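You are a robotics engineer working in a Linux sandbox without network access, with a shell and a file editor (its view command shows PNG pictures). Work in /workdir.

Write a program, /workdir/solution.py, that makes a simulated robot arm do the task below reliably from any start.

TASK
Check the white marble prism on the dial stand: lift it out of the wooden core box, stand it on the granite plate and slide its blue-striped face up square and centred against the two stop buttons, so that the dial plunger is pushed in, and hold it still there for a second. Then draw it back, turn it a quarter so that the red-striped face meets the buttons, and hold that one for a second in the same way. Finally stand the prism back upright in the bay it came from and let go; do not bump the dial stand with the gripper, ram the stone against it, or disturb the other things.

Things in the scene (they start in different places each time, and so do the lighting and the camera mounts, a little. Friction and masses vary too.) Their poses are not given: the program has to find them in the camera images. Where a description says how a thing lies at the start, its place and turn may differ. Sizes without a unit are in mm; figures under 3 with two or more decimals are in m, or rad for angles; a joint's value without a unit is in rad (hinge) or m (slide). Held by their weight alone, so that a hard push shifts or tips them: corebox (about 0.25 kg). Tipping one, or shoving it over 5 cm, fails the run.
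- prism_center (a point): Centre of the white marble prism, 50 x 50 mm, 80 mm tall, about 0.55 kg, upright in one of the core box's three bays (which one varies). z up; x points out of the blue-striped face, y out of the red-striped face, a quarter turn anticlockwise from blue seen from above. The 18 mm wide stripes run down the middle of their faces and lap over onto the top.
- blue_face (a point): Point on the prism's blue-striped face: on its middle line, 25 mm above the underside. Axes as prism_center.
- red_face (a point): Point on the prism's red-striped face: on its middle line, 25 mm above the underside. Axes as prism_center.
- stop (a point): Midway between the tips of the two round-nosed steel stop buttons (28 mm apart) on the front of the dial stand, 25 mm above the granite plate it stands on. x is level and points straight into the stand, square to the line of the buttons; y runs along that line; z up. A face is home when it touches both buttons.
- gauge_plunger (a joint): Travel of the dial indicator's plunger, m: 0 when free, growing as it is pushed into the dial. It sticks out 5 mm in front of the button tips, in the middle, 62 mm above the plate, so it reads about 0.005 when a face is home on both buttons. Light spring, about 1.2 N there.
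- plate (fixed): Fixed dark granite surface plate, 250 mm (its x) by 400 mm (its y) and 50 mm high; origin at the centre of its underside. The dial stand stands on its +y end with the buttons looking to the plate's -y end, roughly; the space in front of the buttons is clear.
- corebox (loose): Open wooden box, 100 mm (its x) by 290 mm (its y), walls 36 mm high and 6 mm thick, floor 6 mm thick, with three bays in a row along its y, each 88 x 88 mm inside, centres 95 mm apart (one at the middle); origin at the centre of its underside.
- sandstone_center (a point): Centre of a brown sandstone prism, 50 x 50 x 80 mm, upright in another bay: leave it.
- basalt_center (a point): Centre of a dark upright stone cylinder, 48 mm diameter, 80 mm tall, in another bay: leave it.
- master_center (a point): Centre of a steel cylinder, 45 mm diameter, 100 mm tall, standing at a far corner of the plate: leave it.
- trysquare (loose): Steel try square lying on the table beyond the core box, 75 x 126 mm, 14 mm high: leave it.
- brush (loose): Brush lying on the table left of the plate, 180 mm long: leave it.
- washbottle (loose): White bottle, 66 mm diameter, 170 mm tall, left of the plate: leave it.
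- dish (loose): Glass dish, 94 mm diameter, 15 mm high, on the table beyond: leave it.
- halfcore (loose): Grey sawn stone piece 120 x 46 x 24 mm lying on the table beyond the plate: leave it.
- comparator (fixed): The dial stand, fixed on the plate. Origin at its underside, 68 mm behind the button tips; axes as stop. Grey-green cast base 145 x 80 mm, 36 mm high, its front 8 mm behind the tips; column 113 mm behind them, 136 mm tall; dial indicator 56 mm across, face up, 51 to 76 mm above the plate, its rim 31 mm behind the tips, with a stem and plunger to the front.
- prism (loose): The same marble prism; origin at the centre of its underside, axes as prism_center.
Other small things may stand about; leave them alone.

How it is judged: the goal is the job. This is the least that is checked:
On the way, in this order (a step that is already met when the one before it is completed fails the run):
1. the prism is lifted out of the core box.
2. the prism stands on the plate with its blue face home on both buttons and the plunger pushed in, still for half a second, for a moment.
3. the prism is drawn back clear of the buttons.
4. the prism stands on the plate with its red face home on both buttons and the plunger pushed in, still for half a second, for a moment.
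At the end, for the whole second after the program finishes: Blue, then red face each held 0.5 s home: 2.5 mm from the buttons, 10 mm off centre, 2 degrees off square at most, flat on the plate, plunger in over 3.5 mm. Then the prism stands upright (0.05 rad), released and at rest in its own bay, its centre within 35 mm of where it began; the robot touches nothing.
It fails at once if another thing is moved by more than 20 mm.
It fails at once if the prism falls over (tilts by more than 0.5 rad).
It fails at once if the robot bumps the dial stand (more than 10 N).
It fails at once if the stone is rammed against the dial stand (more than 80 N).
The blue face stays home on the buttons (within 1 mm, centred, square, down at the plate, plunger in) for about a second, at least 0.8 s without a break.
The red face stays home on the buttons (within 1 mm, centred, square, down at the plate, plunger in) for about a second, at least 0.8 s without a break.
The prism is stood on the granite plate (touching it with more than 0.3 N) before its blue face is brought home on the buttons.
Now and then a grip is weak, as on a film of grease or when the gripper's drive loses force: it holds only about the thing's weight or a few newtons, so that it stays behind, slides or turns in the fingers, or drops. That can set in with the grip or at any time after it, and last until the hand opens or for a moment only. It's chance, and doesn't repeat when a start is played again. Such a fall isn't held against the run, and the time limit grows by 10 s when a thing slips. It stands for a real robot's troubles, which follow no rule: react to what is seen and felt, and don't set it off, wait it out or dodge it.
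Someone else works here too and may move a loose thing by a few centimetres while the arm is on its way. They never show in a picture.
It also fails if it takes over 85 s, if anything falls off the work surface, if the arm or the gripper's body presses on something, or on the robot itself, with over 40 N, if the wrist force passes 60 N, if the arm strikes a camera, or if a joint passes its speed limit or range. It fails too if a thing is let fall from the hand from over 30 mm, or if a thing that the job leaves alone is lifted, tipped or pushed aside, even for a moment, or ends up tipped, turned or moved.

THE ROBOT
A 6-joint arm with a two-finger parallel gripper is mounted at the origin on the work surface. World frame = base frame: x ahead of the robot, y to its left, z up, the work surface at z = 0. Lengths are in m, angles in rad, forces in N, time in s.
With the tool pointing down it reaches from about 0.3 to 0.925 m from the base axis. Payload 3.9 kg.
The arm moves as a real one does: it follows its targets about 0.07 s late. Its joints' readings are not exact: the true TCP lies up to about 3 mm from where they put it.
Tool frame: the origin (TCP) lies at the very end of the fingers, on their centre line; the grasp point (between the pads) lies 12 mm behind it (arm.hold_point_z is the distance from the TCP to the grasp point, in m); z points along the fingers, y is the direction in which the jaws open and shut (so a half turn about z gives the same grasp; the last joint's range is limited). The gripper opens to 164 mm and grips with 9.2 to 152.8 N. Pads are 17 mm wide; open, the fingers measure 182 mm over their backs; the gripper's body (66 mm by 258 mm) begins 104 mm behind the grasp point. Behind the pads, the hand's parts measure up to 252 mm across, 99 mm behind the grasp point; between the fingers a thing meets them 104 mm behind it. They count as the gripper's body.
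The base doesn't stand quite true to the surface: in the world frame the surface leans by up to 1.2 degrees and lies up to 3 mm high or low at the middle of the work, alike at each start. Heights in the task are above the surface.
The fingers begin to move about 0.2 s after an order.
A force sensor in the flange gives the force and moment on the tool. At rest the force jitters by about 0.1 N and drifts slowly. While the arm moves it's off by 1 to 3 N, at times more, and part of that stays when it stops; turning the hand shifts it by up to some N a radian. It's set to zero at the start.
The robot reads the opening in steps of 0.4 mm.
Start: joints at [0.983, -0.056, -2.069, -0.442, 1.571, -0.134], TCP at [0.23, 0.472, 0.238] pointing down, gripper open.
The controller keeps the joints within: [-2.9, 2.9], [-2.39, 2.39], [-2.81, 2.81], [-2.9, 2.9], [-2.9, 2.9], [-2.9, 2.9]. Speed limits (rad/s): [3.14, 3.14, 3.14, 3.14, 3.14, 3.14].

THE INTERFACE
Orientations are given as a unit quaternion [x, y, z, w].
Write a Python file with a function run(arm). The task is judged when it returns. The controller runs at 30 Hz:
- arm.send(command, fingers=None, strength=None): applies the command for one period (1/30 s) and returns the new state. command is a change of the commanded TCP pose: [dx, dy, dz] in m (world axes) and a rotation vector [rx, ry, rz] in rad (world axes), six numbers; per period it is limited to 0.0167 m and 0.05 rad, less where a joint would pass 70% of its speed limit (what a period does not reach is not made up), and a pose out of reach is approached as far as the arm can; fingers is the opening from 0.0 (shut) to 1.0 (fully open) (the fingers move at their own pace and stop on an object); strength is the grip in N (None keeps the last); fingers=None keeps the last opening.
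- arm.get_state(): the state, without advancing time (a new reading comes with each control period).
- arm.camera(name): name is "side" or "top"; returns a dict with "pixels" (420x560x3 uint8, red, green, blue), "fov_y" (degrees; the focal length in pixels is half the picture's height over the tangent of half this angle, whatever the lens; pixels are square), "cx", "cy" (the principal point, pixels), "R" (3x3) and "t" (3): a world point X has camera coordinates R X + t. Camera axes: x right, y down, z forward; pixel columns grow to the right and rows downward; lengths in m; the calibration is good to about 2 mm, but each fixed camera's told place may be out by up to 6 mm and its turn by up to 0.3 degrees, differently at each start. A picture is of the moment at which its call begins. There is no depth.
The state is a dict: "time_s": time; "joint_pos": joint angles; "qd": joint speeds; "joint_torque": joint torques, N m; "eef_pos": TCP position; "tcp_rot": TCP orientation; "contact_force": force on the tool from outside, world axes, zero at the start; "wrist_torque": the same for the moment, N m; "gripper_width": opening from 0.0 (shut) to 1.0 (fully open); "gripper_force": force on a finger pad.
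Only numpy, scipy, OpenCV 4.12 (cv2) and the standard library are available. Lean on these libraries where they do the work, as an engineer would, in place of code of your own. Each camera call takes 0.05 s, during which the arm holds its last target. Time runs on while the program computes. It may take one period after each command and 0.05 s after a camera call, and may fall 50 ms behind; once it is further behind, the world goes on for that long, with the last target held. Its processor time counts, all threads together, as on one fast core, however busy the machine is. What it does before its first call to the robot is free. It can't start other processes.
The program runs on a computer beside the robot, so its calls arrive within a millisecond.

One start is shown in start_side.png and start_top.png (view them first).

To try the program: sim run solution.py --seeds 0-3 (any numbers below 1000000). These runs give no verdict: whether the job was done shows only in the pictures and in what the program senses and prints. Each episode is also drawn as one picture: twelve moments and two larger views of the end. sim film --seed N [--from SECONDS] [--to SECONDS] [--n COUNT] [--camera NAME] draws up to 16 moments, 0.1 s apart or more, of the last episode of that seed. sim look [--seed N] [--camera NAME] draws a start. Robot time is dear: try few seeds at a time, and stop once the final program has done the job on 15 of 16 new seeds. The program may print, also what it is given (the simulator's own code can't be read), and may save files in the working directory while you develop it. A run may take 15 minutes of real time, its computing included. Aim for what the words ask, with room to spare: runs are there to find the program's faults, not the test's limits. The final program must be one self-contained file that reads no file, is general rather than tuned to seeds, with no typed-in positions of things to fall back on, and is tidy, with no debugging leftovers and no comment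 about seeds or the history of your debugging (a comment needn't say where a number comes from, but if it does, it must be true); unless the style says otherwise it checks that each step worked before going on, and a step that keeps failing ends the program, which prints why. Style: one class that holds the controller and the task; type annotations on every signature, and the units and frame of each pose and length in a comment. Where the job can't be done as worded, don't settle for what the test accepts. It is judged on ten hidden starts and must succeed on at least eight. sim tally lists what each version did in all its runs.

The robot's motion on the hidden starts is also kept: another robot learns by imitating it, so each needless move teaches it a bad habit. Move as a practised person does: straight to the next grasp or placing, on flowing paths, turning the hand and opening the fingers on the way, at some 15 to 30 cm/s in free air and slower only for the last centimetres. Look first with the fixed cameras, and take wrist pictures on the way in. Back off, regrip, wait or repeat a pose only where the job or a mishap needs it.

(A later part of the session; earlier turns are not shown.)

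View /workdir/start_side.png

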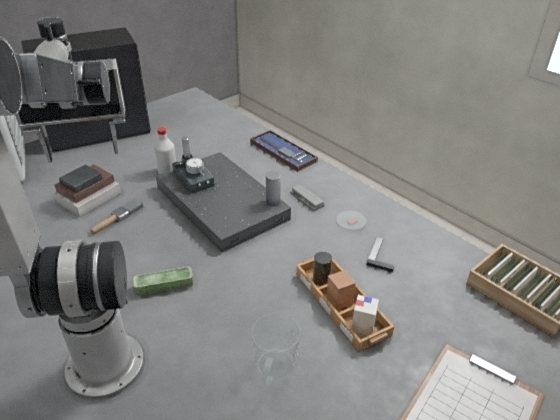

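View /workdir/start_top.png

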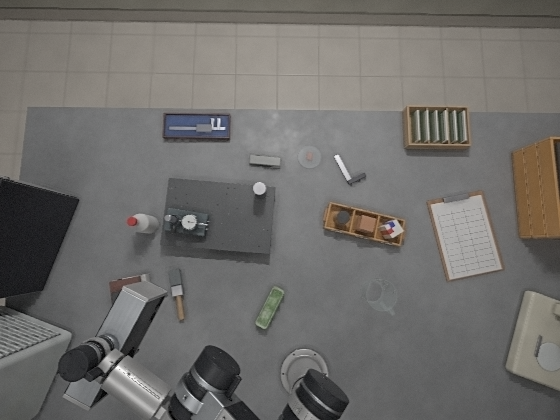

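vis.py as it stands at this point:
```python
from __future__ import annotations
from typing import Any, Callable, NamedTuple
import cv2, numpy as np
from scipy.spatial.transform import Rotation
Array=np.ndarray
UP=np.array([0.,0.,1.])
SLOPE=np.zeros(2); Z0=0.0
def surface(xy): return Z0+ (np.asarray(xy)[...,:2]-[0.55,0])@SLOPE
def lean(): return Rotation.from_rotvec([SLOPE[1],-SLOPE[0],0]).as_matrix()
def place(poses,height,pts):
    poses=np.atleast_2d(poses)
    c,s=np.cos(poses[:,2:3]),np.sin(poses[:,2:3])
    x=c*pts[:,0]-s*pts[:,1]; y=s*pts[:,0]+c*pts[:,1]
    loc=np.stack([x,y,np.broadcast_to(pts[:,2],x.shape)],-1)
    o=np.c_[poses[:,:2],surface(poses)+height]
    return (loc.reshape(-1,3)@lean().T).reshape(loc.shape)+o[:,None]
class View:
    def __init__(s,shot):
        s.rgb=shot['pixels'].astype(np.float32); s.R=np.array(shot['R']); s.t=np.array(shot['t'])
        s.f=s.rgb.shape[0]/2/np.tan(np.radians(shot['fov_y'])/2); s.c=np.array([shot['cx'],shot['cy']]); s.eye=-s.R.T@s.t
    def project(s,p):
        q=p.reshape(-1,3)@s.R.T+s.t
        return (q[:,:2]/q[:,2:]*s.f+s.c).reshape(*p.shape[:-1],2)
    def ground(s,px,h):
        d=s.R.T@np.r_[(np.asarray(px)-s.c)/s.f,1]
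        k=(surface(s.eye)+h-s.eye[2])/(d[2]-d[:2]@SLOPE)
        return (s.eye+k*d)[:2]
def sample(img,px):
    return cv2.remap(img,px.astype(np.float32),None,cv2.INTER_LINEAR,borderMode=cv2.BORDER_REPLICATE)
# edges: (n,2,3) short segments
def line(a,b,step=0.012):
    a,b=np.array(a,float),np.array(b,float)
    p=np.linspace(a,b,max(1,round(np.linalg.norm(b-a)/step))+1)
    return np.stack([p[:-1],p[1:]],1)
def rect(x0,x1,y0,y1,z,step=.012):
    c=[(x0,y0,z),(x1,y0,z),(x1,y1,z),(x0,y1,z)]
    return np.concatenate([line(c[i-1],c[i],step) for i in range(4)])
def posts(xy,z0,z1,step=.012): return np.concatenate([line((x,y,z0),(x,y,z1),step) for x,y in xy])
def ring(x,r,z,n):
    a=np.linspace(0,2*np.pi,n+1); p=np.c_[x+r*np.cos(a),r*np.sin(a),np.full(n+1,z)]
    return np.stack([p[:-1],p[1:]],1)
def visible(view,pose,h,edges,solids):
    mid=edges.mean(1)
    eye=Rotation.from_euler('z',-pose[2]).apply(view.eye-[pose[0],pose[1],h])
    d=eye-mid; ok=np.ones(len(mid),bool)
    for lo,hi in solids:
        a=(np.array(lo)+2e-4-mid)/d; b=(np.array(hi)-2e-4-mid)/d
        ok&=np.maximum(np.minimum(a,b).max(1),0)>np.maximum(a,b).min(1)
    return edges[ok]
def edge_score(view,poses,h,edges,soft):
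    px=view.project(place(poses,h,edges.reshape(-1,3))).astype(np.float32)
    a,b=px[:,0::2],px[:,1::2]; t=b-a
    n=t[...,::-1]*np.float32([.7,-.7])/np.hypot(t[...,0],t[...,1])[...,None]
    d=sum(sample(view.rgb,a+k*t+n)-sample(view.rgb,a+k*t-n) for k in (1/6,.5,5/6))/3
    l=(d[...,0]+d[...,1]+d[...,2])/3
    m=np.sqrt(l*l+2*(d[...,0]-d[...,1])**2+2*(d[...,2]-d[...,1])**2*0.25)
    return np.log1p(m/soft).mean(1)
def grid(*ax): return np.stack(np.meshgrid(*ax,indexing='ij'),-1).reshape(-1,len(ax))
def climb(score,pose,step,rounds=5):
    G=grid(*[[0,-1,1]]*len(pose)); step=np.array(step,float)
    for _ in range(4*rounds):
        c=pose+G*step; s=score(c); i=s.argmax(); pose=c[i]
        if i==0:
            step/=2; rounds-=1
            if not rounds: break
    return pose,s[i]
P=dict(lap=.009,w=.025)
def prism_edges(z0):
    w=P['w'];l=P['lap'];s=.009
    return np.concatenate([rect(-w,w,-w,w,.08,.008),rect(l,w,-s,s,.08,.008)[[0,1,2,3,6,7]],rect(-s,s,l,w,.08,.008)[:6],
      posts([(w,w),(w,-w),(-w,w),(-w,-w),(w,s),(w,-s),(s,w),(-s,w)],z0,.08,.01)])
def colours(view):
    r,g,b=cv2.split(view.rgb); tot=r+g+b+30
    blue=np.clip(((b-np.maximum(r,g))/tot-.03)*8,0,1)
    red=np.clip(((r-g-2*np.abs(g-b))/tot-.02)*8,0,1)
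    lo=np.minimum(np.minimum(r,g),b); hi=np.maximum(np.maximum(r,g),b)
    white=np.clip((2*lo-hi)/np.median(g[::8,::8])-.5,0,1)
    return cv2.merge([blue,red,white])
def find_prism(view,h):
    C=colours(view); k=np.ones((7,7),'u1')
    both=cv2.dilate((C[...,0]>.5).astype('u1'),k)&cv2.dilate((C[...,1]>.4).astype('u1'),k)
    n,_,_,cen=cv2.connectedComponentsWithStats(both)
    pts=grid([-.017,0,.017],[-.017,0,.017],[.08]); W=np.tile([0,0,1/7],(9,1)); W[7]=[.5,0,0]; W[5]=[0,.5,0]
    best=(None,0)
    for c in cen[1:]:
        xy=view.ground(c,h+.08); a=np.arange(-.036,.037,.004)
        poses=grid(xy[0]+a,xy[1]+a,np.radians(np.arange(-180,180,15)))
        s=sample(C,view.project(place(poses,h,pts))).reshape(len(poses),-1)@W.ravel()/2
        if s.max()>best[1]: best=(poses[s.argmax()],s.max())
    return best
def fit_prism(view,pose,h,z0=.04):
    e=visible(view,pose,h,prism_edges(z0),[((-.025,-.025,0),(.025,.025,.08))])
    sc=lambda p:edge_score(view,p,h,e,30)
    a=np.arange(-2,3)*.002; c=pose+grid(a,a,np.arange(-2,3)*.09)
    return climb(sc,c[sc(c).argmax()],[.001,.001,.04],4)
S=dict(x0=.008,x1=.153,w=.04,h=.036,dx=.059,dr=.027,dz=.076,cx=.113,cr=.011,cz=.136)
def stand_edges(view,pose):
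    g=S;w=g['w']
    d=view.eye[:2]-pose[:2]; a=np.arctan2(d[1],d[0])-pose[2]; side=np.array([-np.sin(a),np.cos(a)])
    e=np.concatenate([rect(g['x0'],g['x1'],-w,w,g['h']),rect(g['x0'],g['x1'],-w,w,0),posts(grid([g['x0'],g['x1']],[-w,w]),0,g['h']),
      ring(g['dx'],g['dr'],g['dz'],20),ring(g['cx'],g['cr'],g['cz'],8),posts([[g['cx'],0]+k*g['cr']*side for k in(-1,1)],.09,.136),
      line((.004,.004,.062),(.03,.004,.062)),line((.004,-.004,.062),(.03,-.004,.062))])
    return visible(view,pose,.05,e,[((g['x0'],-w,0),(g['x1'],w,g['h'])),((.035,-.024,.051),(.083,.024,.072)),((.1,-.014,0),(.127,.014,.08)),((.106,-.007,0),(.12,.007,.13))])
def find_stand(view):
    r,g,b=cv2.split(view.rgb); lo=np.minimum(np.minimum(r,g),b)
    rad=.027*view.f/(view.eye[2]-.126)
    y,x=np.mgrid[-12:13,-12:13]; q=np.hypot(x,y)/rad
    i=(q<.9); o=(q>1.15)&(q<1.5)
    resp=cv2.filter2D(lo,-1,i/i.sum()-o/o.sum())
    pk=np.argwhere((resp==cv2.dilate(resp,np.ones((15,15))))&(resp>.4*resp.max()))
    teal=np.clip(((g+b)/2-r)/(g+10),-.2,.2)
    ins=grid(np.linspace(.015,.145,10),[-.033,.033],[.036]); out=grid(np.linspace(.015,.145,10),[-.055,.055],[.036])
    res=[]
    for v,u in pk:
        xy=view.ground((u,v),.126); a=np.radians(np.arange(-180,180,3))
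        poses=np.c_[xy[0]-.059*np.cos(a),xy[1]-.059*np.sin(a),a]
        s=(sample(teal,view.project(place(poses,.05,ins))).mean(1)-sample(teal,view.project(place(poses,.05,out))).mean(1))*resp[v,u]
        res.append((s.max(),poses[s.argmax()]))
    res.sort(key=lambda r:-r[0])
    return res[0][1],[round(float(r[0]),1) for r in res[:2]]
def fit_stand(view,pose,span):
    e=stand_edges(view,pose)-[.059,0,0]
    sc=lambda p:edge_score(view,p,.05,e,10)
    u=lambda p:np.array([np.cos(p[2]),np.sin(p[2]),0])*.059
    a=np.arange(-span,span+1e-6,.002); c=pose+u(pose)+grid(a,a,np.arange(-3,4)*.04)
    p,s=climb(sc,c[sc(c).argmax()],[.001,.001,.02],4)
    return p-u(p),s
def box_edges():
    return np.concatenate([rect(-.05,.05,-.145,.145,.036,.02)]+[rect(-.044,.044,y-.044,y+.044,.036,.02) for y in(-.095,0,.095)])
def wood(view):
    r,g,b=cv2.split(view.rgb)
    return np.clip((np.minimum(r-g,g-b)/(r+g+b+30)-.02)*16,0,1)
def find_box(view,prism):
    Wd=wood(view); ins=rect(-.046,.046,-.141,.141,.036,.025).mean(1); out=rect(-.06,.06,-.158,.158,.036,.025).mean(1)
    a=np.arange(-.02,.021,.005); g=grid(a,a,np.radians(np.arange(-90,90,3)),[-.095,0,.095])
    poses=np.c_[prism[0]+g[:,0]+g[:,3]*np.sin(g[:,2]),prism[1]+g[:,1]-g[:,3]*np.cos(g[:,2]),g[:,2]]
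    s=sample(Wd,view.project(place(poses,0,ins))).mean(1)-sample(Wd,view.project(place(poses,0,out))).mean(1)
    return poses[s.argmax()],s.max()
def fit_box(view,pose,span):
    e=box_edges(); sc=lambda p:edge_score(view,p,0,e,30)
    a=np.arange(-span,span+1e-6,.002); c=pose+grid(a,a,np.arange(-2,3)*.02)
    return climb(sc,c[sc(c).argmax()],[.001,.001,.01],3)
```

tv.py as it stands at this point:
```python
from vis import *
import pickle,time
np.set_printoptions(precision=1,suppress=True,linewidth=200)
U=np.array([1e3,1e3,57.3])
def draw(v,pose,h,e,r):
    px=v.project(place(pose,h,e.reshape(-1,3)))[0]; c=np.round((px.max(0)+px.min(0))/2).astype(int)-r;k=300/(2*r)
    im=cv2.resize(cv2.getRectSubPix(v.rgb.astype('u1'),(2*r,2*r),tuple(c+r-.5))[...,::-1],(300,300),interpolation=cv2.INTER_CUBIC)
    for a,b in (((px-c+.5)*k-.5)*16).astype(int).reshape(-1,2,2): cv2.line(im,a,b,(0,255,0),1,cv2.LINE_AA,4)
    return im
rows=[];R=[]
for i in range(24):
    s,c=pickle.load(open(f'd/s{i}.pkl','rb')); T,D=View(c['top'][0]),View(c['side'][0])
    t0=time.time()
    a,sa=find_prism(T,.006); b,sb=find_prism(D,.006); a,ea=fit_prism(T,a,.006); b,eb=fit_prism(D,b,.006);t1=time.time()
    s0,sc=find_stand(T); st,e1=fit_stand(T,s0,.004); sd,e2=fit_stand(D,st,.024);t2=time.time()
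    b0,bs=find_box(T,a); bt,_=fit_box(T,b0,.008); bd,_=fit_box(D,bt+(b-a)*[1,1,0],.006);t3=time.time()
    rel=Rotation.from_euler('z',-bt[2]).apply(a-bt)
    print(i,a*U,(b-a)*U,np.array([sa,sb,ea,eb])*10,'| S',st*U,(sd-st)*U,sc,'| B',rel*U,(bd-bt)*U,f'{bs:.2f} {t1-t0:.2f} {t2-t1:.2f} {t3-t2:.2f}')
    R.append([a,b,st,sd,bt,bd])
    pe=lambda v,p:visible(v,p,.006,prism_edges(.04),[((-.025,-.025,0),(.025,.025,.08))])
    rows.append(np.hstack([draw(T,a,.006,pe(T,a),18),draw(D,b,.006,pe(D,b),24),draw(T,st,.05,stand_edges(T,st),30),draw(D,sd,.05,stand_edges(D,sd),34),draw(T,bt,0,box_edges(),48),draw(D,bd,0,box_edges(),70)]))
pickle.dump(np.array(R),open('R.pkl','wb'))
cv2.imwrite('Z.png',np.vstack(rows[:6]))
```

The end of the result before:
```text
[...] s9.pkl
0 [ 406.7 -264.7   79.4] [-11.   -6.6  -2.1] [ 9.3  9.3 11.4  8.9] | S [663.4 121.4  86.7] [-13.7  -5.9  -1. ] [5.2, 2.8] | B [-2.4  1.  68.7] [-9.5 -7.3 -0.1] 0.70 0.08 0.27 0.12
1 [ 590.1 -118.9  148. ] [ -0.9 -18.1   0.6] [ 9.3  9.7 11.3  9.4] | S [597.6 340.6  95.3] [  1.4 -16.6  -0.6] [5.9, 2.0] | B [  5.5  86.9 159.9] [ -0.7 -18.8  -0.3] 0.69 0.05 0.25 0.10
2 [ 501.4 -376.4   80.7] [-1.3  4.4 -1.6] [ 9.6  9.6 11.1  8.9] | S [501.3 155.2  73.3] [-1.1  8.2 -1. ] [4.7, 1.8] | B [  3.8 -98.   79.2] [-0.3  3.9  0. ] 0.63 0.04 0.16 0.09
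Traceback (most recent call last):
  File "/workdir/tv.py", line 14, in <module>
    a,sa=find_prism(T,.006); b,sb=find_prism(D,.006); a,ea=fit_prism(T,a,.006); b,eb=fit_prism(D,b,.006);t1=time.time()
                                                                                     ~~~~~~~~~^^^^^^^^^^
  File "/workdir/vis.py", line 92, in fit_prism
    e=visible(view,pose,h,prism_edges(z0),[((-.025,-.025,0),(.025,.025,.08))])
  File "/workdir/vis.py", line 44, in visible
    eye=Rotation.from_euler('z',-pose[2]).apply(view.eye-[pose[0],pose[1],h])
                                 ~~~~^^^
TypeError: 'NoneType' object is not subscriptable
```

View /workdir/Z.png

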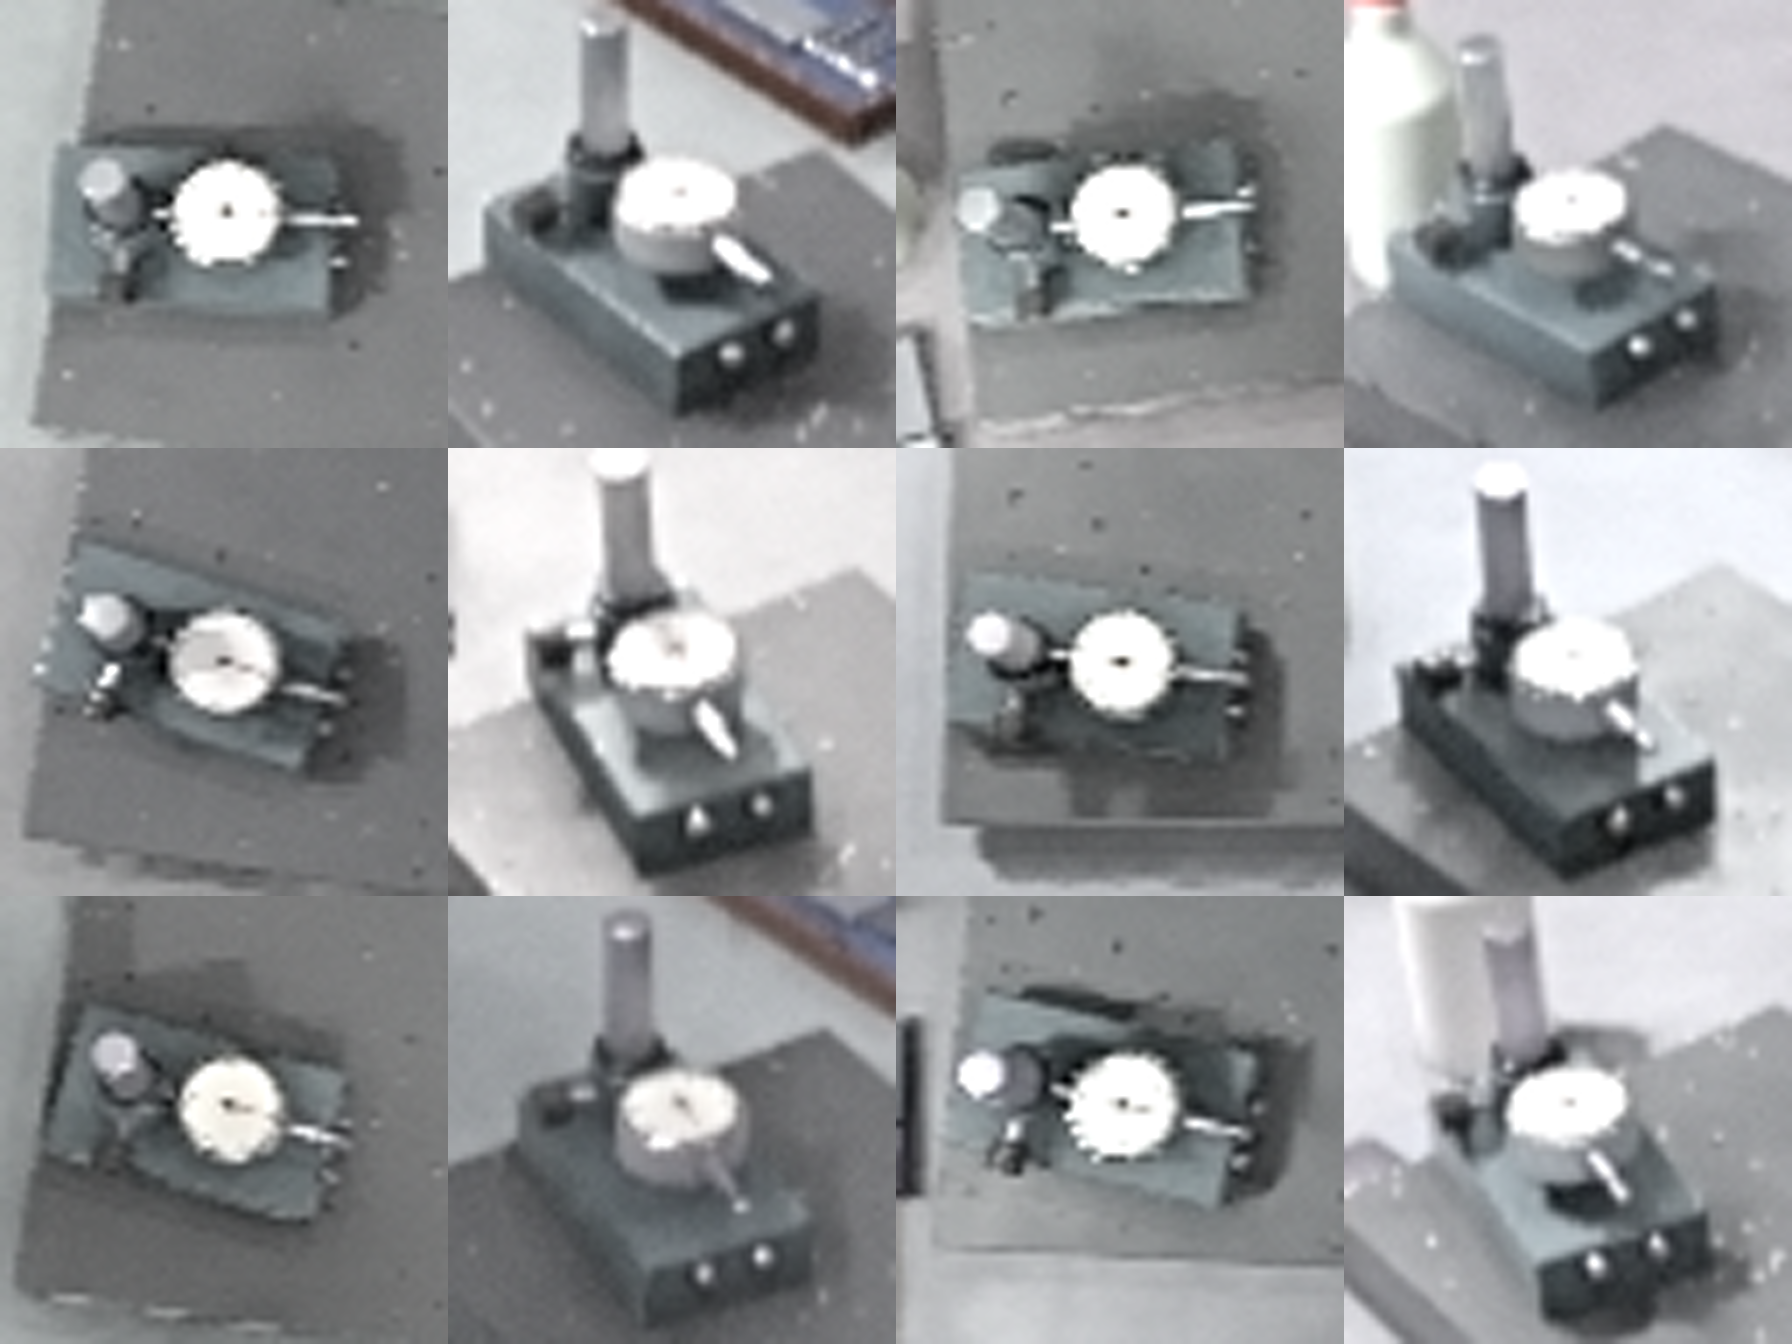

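```bash
cd /workdir; python3 - <<'E'
s=open('vis.py').read()
s=s.replace("def find_prism(view,h):","def find_prism(view,h,near=None):").replace("""    for c in cen[1:]:
        xy=view.ground(c,h+.08); a=""","""    for xy in ([view.ground(c,h+.08) for c in cen[1:]] if near is None else [near]):
        a=""").replace("/tot-.03)*8","/tot-.01)*8").replace("/tot-.02)*8","/tot-.01)*8")
open('vis.py','w').write(s)
s=open('tv.py').read().replace("find_prism(D,.006)","find_prism(D,.006,a)")
open('tv.py','w').write(s)
E
OMP_NUM_THREADS=1 python3 tv.py
```

View /workdir/Z.png

```text
0 [ 406.8 -264.7   79.4] [-11.   -6.6  -2.1] [ 9.3  9.3 11.4  8.9] | S [663.4 121.4  86.7] [-13.7  -5.9  -1. ] [5.2, 2.8] | B [-2.4  1.  68.7] [-9.5 -7.1 -0.1] 0.70 0.07 0.30 0.14
1 [ 590.2 -118.8  148. ] [ -1.1 -18.3   0.6] [ 9.6  9.7 11.3  9.4] | S [597.6 340.6  95.3] [  1.4 -16.6  -0.6] [5.9, 2.0] | B [  5.3  86.9 160. ] [ -0.6 -19.   -0.1] 0.69 0.05 0.21 0.13
2 [ 501.3 -376.5   80.4] [-1.4  4.5 -1.6] [ 9.6  9.6 11.1  8.9] | S [501.3 155.2  73.3] [-1.1  8.2 -1. ] [4.7, 1.8] | B [  3.5 -98.   78.9] [-0.4  3.5  0. ] 0.63 0.06 0.24 0.12
3 [ 481.3 -195.3  111.3] [-3.5 -0.5  1.1] [ 9.4  7.7 11.7  8.6] | S [888.8 257.4  87.2] [-39.2  27.4  -9.9] [6.4, 5.3] | B [  3.8  -2.9 112.2] [-2.5 -1.   0.1] 0.70 0.05 0.22 0.14
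4 [ 523.3 -399.6   77.9] [-1.2 -5.4  0. ] [ 9.9  9.7 11.   9.7] | S [611.2 116.2  75. ] [-1.8 -0.1  0.3] [4.1, 2.6] | B [ -3.8 -95.4  52.9] [ 0.  -5.4  0.1] 0.74 0.04 0.20 0.15
5 [ 482.7 -163.7 -150.9] [0.4 0.  4.3] [ 9.9  9.7 11.   9.7] | S [460.  305.2  77. ] [-1.1  6.1 -1.4] [5.5, 3.8] | B [   4.7    5.6 -168.7] [ 1.6 -1.8  0. ] 0.69 0.05 0.21 0.13
6 [ 541.6 -141.1  -53.6] [4.6 4.4 3.4] [8.9 8.9 9.4 9.3] | S [530.2 229.7  84. ] [9.3 7.3 0.4] [2.6, 1.2] | B [  6.5 102.2 -88.2] [ 4.9  4.1 -0.4] 0.67 0.08 0.27 0.12
7 [ 421.4 -297.1 -112.6] [-4.6  3.1 -0.2] [ 9.8  7.7 11.7  8.5] | S [881.5 269.6  88.2] [-29.7  -7.7  -4.6] [6.9, 4.5] | B [ -6.1   2.4 -93.4] [-4.9  1.6 -0.1] 0.69 0.05 0.20 0.14
8 [ 495.1 -293.5  107.7] [-5.3 -7.8  1.3] [10.  10.  11.4  9.2] | S [580.6 186.3  91.4] [ -3.5 -10.    1. ] [4.2, 2.0] | B [ -0.2  -3.3 100.5] [-4.5 -9.   0. ] 0.67 0.05 0.23 0.15
9 [ 451.1 -327.8  -98.4] [-14.4  -0.9  -0.6] [ 9.5 10.  10.7  9.2] | S [649.3 161.3 104.2] [-17.3   2.   -1.7] [4.0, 2.6] | B [  -0.5 -101.4 -116. ] [-13.9  -1.6   0.1] 0.68 0.06 0.19 0.17
10 [ 453.2 -207.6   80.3] [-2.6  5.5 -1.5] [ 9.2  8.9 10.3  8. ] | S [562.  257.6  91.6] [-2.  10.5 -0.7] [3.9, 1.5] | B [ 2.8 -5.1 49.8] [-1.6  4.  -0.1] 0.70 0.07 0.22 0.15
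11 [ 490.5 -220.2  161. ] [8.2 2.5 0.9] [ 9.9  9.9 12.6  9.4] | S [530.1 139.8  73.3] [10.   5.3  0. ] [5.9, 1.7] | B [ -7.1  97.9 188.1] [ 6.7 -1.   0.1] 0.76 0.05 0.25 0.14
12 [ 573.1 -360.3   60.3] [-5.8  0.6 -0.6] [ 8.6 10.  10.5 10. ] | S [452.  186.1  75.7] [-8.2  1.2  1.1] [5.2, 1.2] | B [  4.7 -98.5  62.4] [-5.5  0.4  0.4] 0.62 0.05 0.21 0.15
13 [ 477.4 -380.1   80.7] [-12.   -4.7  -0.9] [ 9.6  9.9 10.2  8.4] | S [474.8 278.4  75.1] [-9.9 -4.1 -0.6] [3.1, 1.6] | B [   9.  -102.7   81.3] [-10.7  -6.   -0.3] 0.56 0.05 0.25 0.14
14 [ 575.4 -281.8  122.6] [-3.5 -6.9  0. ] [ 9.9 10.  10.6  8.8] | S [629.  154.3 101.6] [-3.2 -8.5  0. ] [4.2, 2.8] | B [ -0.2  -2.8 144.6] [-3.  -6.4 -0.1] 0.75 0.06 0.22 0.13
15 [ 530.4 -306.3  101. ] [-7.9 -5.3 -0.9] [ 8.6 10.  10.6  9.5] | S [562.1 202.8  78.4] [-4.3 -7.5  0.9] [3.9, 0.8] | B [  5.8 -93.3  94.4] [-6.1 -6.5 -0.3] 0.60 0.05 0.23 0.14
16 [ 466.4 -305.5   87.4] [ 4.6  1.9 -1.7] [ 8.7 10.  10.7  9.3] | S [555.9 268.1  96.6] [ 4.2  4.6 -1.1] [5.4, 1.7] | B [ 5.2 -0.5 79.3] [ 6.6 -0.1  0.4] 0.53 0.07 0.23 0.13
17 [ 479.3 -186.5   37.6] [ 2.8 -7.6  1. ] [ 9.7  9.7 10.8  9.4] | S [590.2 207.8  90.9] [ 2.6 -5.8 -1.1] [4.2, 1.8] | B [-2.6 89.1 33. ] [  3.8 -10.9   0. ] 0.62 0.05 0.19 0.13
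18 [ 523.9 -374.5   68.7] [-2.   0.4  1.1] [10.   9.9 11.7 10.6] | S [519.  205.8  85.3] [ 1.2 10.3 -0.4] [4.4, 1.8] | B [  7.8 -87.5  86.8] [-0.8 -0.6  0.1] 0.70 0.05 0.23 0.14
19 [ 540.2 -136.2   89.7] [-1.9 -3.1 -0.9] [10.  10.  11.   8.8] | S [895.6 280.9  90.6] [-31.1 -21.   -0.9] [3.6, 3.6] | B [  2.1  92.7 100.6] [-2.4 -6.6 -0.1] 0.60 0.06 0.29 0.12
20 [ 464.2 -231.3   73.3] [-1.3  1.1 -0.6] [ 9.9  9.9 10.6  9.3] | S [480.2  98.  102. ] [-0.8 -2.4  0.3] [5.3, 1.3] | B [-3.2 93.3 69.6] [-0.5  0.6  0.4] 0.41 0.04 0.21 0.18
21 [ 538.4 -307.7  161. ] [ -15.5  -11.7 -359.6] [ 9.7  6.8 10.4  8.9] | S [892.9 278.5  88.7] [-24.9  25.9  -1.6] [5.1, 3.4] | B [ -7.1 -97.8 142.1] [-14.  -13.5  -0.3] 0.70 0.06 0.23 0.16
22 [ 602.4 -175.6   81.4] [-2.2  1.7 -1. ] [ 9.9  6.5 11.8  8.1] | S [873.6 263.8  78.9] [-26.1   9.4  -2.9] [6.4, 5.8] | B [ 2.3 -2.5 76. ] [-1.5  0.2  0. ] 0.75 0.06 0.27 0.14
23 [ 495.6 -147.2   88.3] [-10.2  -0.8  -0.9] [ 9.9 10.  11.5  8.7] | S [511.  221.4  77.3] [-14.9  -1.9  -0.6] [4.7, 0.8] | B [  1.9  89.1 105.4] [-9.7 -2.3  0.1] 0.74 0.06 0.24 0.14
```

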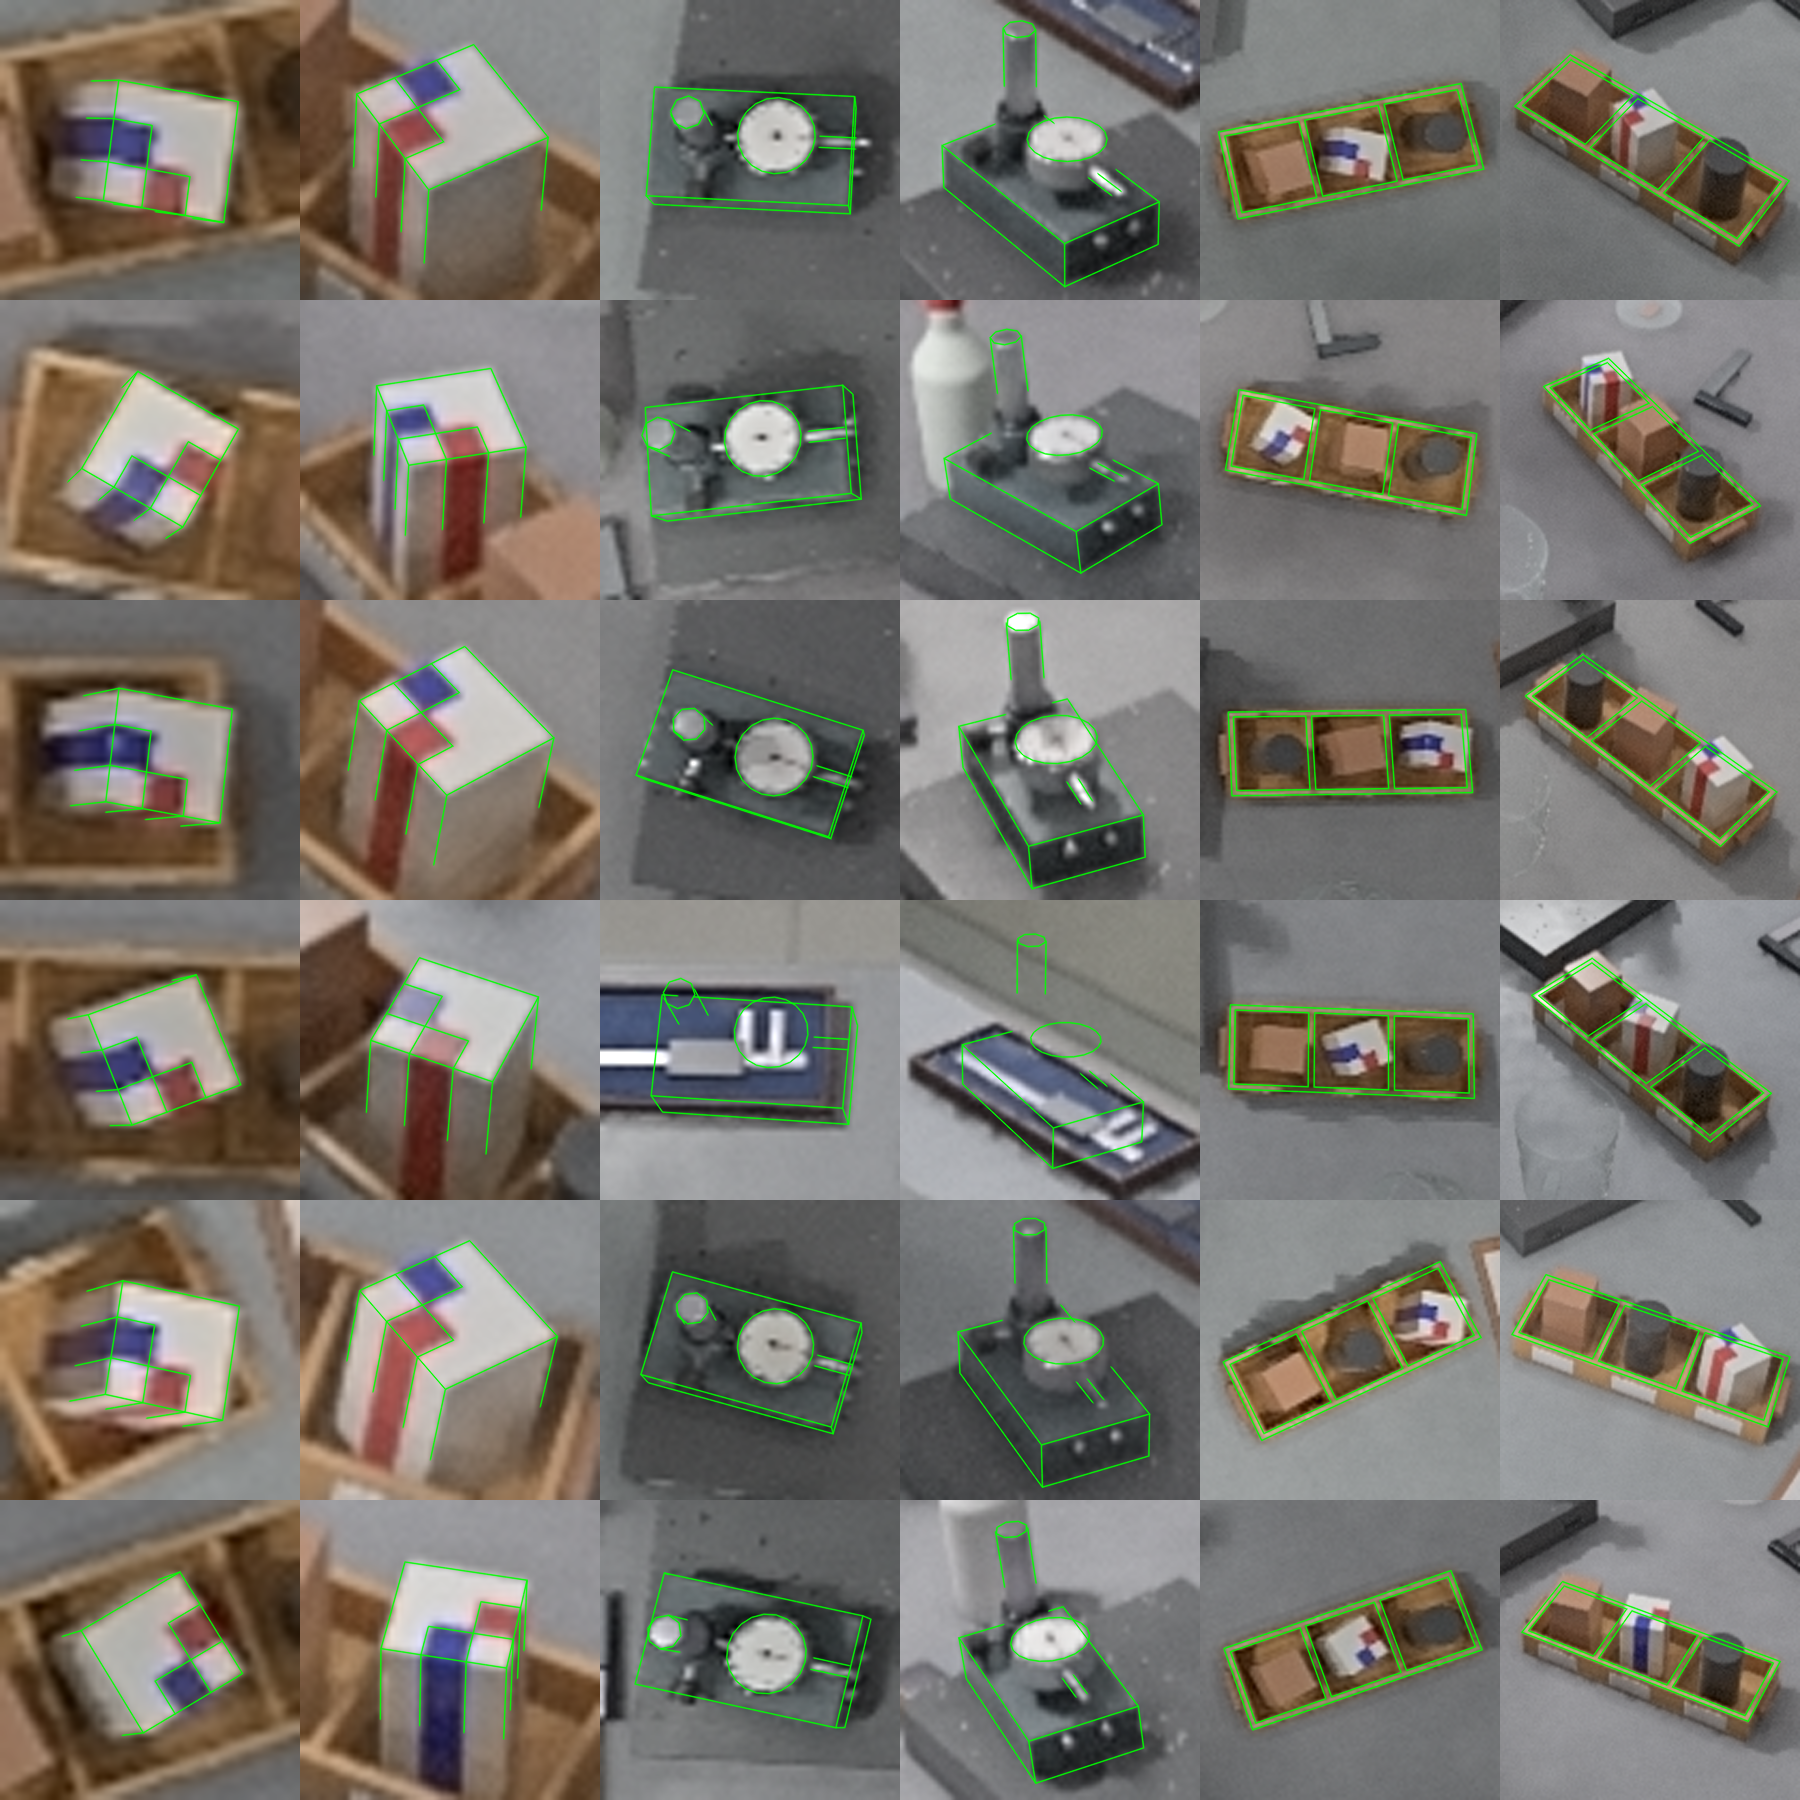

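```bash
cd /workdir; sed -i 's|teal=np.clip(((g+b)/2-r)/(g+10),-.2,.2)|teal=np.clip((g-r-np.abs(b-g))/(g+10),-.03,.2)|' vis.py; OMP_NUM_THREADS=1 python3 tv.py | cut -d'|' -f2
cat > ex1.py <<'E'
import sys; sys.path.insert(0,'/workdir')
import pickle, numpy as np
from scipy.spatial.transform import Rotation as Ro
exec(open('/workdir/vis.py').read())
def run(arm):
    s=arm.get_state(); log=[]; pics=[]
    T=View(arm.camera('top')); a,_=find_prism(T,.006); a,_=fit_prism(T,a,.006); st,_=fit_stand(T,find_stand(T)[0],.004)
    G=dict(p=s['eef_pos'].copy(),R=Ro.from_quat(s['tcp_rot']),s=s,tag='')
    down=lambda y:Ro.from_euler('xz',[np.pi,y])
    def go(p,R,f=None):
        G['s']=arm.send(np.r_[p-G['p'],(R*G['R'].inv()).as_rotvec()],f,40); G['p']=np.array(p);G['R']=R; log.append((G['tag'],G['p'],R.as_quat(),G['s']))
    def mv(p,y,f=None,v=.25):
        p0,R0=G['p'],G['R']; rv=(down(y)*R0.inv()).as_rotvec(); n=int(30*max(.4,1.5*np.linalg.norm(p-p0)/v,1.5*np.linalg.norm(rv)/1.2))
        for u in np.arange(1,n+1)/n:
            k=u*u*(3-2*u); go(p0+k*(p-p0),Ro.from_rotvec(rv*k)*R0,f)
        for _ in range(6): go(G['p'],G['R'])
    def pic(): pics.append((G['s'],arm.camera('top'),arm.camera('side')))
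    def probe(x,y,z,yaw):
        G['tag']='mv'; mv(np.array([x,y,G['p'][2]]),yaw,.02); mv(np.array([x,y,z+.012]),yaw); f0=G['s']['contact_force']; G['tag']='pr'
        while G['s']['contact_force'][2]-f0[2]<5: go(G['p']-[0,0,.0003],G['R'])
        for _ in range(10): go(G['p'],G['R'])
        print(G['p'],G['s']['eef_pos'],G['s']['contact_force']-f0); G['tag']='mv'; mv(np.array([x,y,.075]),yaw)
    u=np.array([np.cos(st[2]),np.sin(st[2])]);w=np.array([-u[1],u[0]])
    for k,l in((.03,.06),(.03,-.1),(.2,0)): probe(*(st[:2]-k*u+l*w),.05,1.57)
    probe(.40,.1,0,1.57); probe(.40,-.15,0,1.57)
    mv(np.array([.4,-.15,.13]),1.57,.5)
    for y in (1.57,.8,0,-.8):
        mv(np.r_[a[:2],.11],y,.5); pic()
    pickle.dump((log,pics),open('d/ex1.pkl','wb'))
E
sim run ex1.py --seeds 1
```

```text
 S [663.6 121.1  87. ] [-13.7  -5.9  -1.1] [3.9, 1.4] 
 S [597.6 340.6  95.3] [  1.4 -16.6  -0.6] [4.7, 1.2] 
 S [501.2 155.2  73.3] [-1.   8.2 -1. ] [3.4, 0.5] 
 S [539.7 221.4  82.9] [-0.8 -4.5  1. ] [4.0, 0.5] 
 S [611.2 116.1  75. ] [-1.6  0.   0.4] [2.9, 0.9] 
 S [460.  305.3  77. ] [-1.1  6.  -1.4] [4.2, 1.7] 
 S [530.  229.8  83.7] [9.5 7.2 0.7] [2.0, 1.2] 
 S [566.6 157.1  93.3] [-7.   6.4 -2.4] [4.3, 0.6] 
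 S [580.5 186.3  91.3] [-3.3 -9.8  1. ] [3.3, 2.5] 
 S [649.3 161.3 104.2] [-17.3   2.   -1.7] [3.6, 1.4] 
 S [562.2 257.6  91.6] [-2.  10.4 -0.6] [2.8, 0.8] 
 S [530.  140.   73.3] [10.   5.1  0. ] [5.5, 1.3] 
 S [451.9 186.4  75.6] [-8.   1.1  1.3] [4.3, 0.5] 
 S [474.8 278.4  75.1] [-9.9 -4.1 -0.6] [2.4, 1.1] 
 S [629.  154.3 101.6] [-3.2 -8.5  0. ] [3.5, 0.6] 
 S [562.1 202.8  78.4] [-4.3 -7.5  0.9] [3.2, 0.4] 
 S [555.9 268.1  96.6] [ 4.2  4.6 -1.1] [4.4, 1.0] 
 S [590.2 208.   91. ] [ 2.6 -6.3 -1. ] [3.0, 0.9] 
 S [519.  205.8  85.3] [ 1.2 10.3 -0.4] [3.7, 1.4] 
 S [582.  252.7  83.4] [1.5 1.2 0.1] [2.6, 0.4] 
 S [480.2  98.  102. ] [-0.8 -2.4  0.3] [4.2, 0.6] 
 S [578.7 215.   73.4] [-13.1 -15.5   0.6] [2.3, 0.6] 
 S [487.8 267.   99.6] [-2.2  4.8 -1.1] [4.6, 0.7] 
 S [511.  221.4  77.3] [-14.9  -1.9  -0.6] [3.3, 0.7] 
seed 1: ran (30.68 s)
  peaks (forces smoothed over 0.04 s; joint_speed as a share of its limit): {'wrist_N': 38.38, 'joint_speed': 0.48}
  printed:
    [0.54057711 0.30524167 0.0503    ] [0.54094425 0.30561097 0.05127604] [-10.39892727  -5.52768261  15.89095295]
    [0.69989517 0.31999825 0.0506    ] [0.7002683  0.32040594 0.05180318] [-9.95634927 -3.79376626 12.8418778 ]
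    [0.61600025 0.14149996 0.0494    ] [0.61635168 0.14186882 0.05047299] [-13.64739731  -3.0328135   18.12678379]
    [ 0.4     0.1    -0.0012] [ 4.00319681e-01  1.00268521e-01 -1.55128093e-04] [-14.82621061  -1.5270545   27.80110231]
    [ 0.4   -0.15  -0.003] [ 0.40028132 -0.14970189 -0.00183872] [-15.8015058    9.41273706  34.26248845]
seed 1 drawn, picture: /workdir/pics/film_25_1.png
1 run
```

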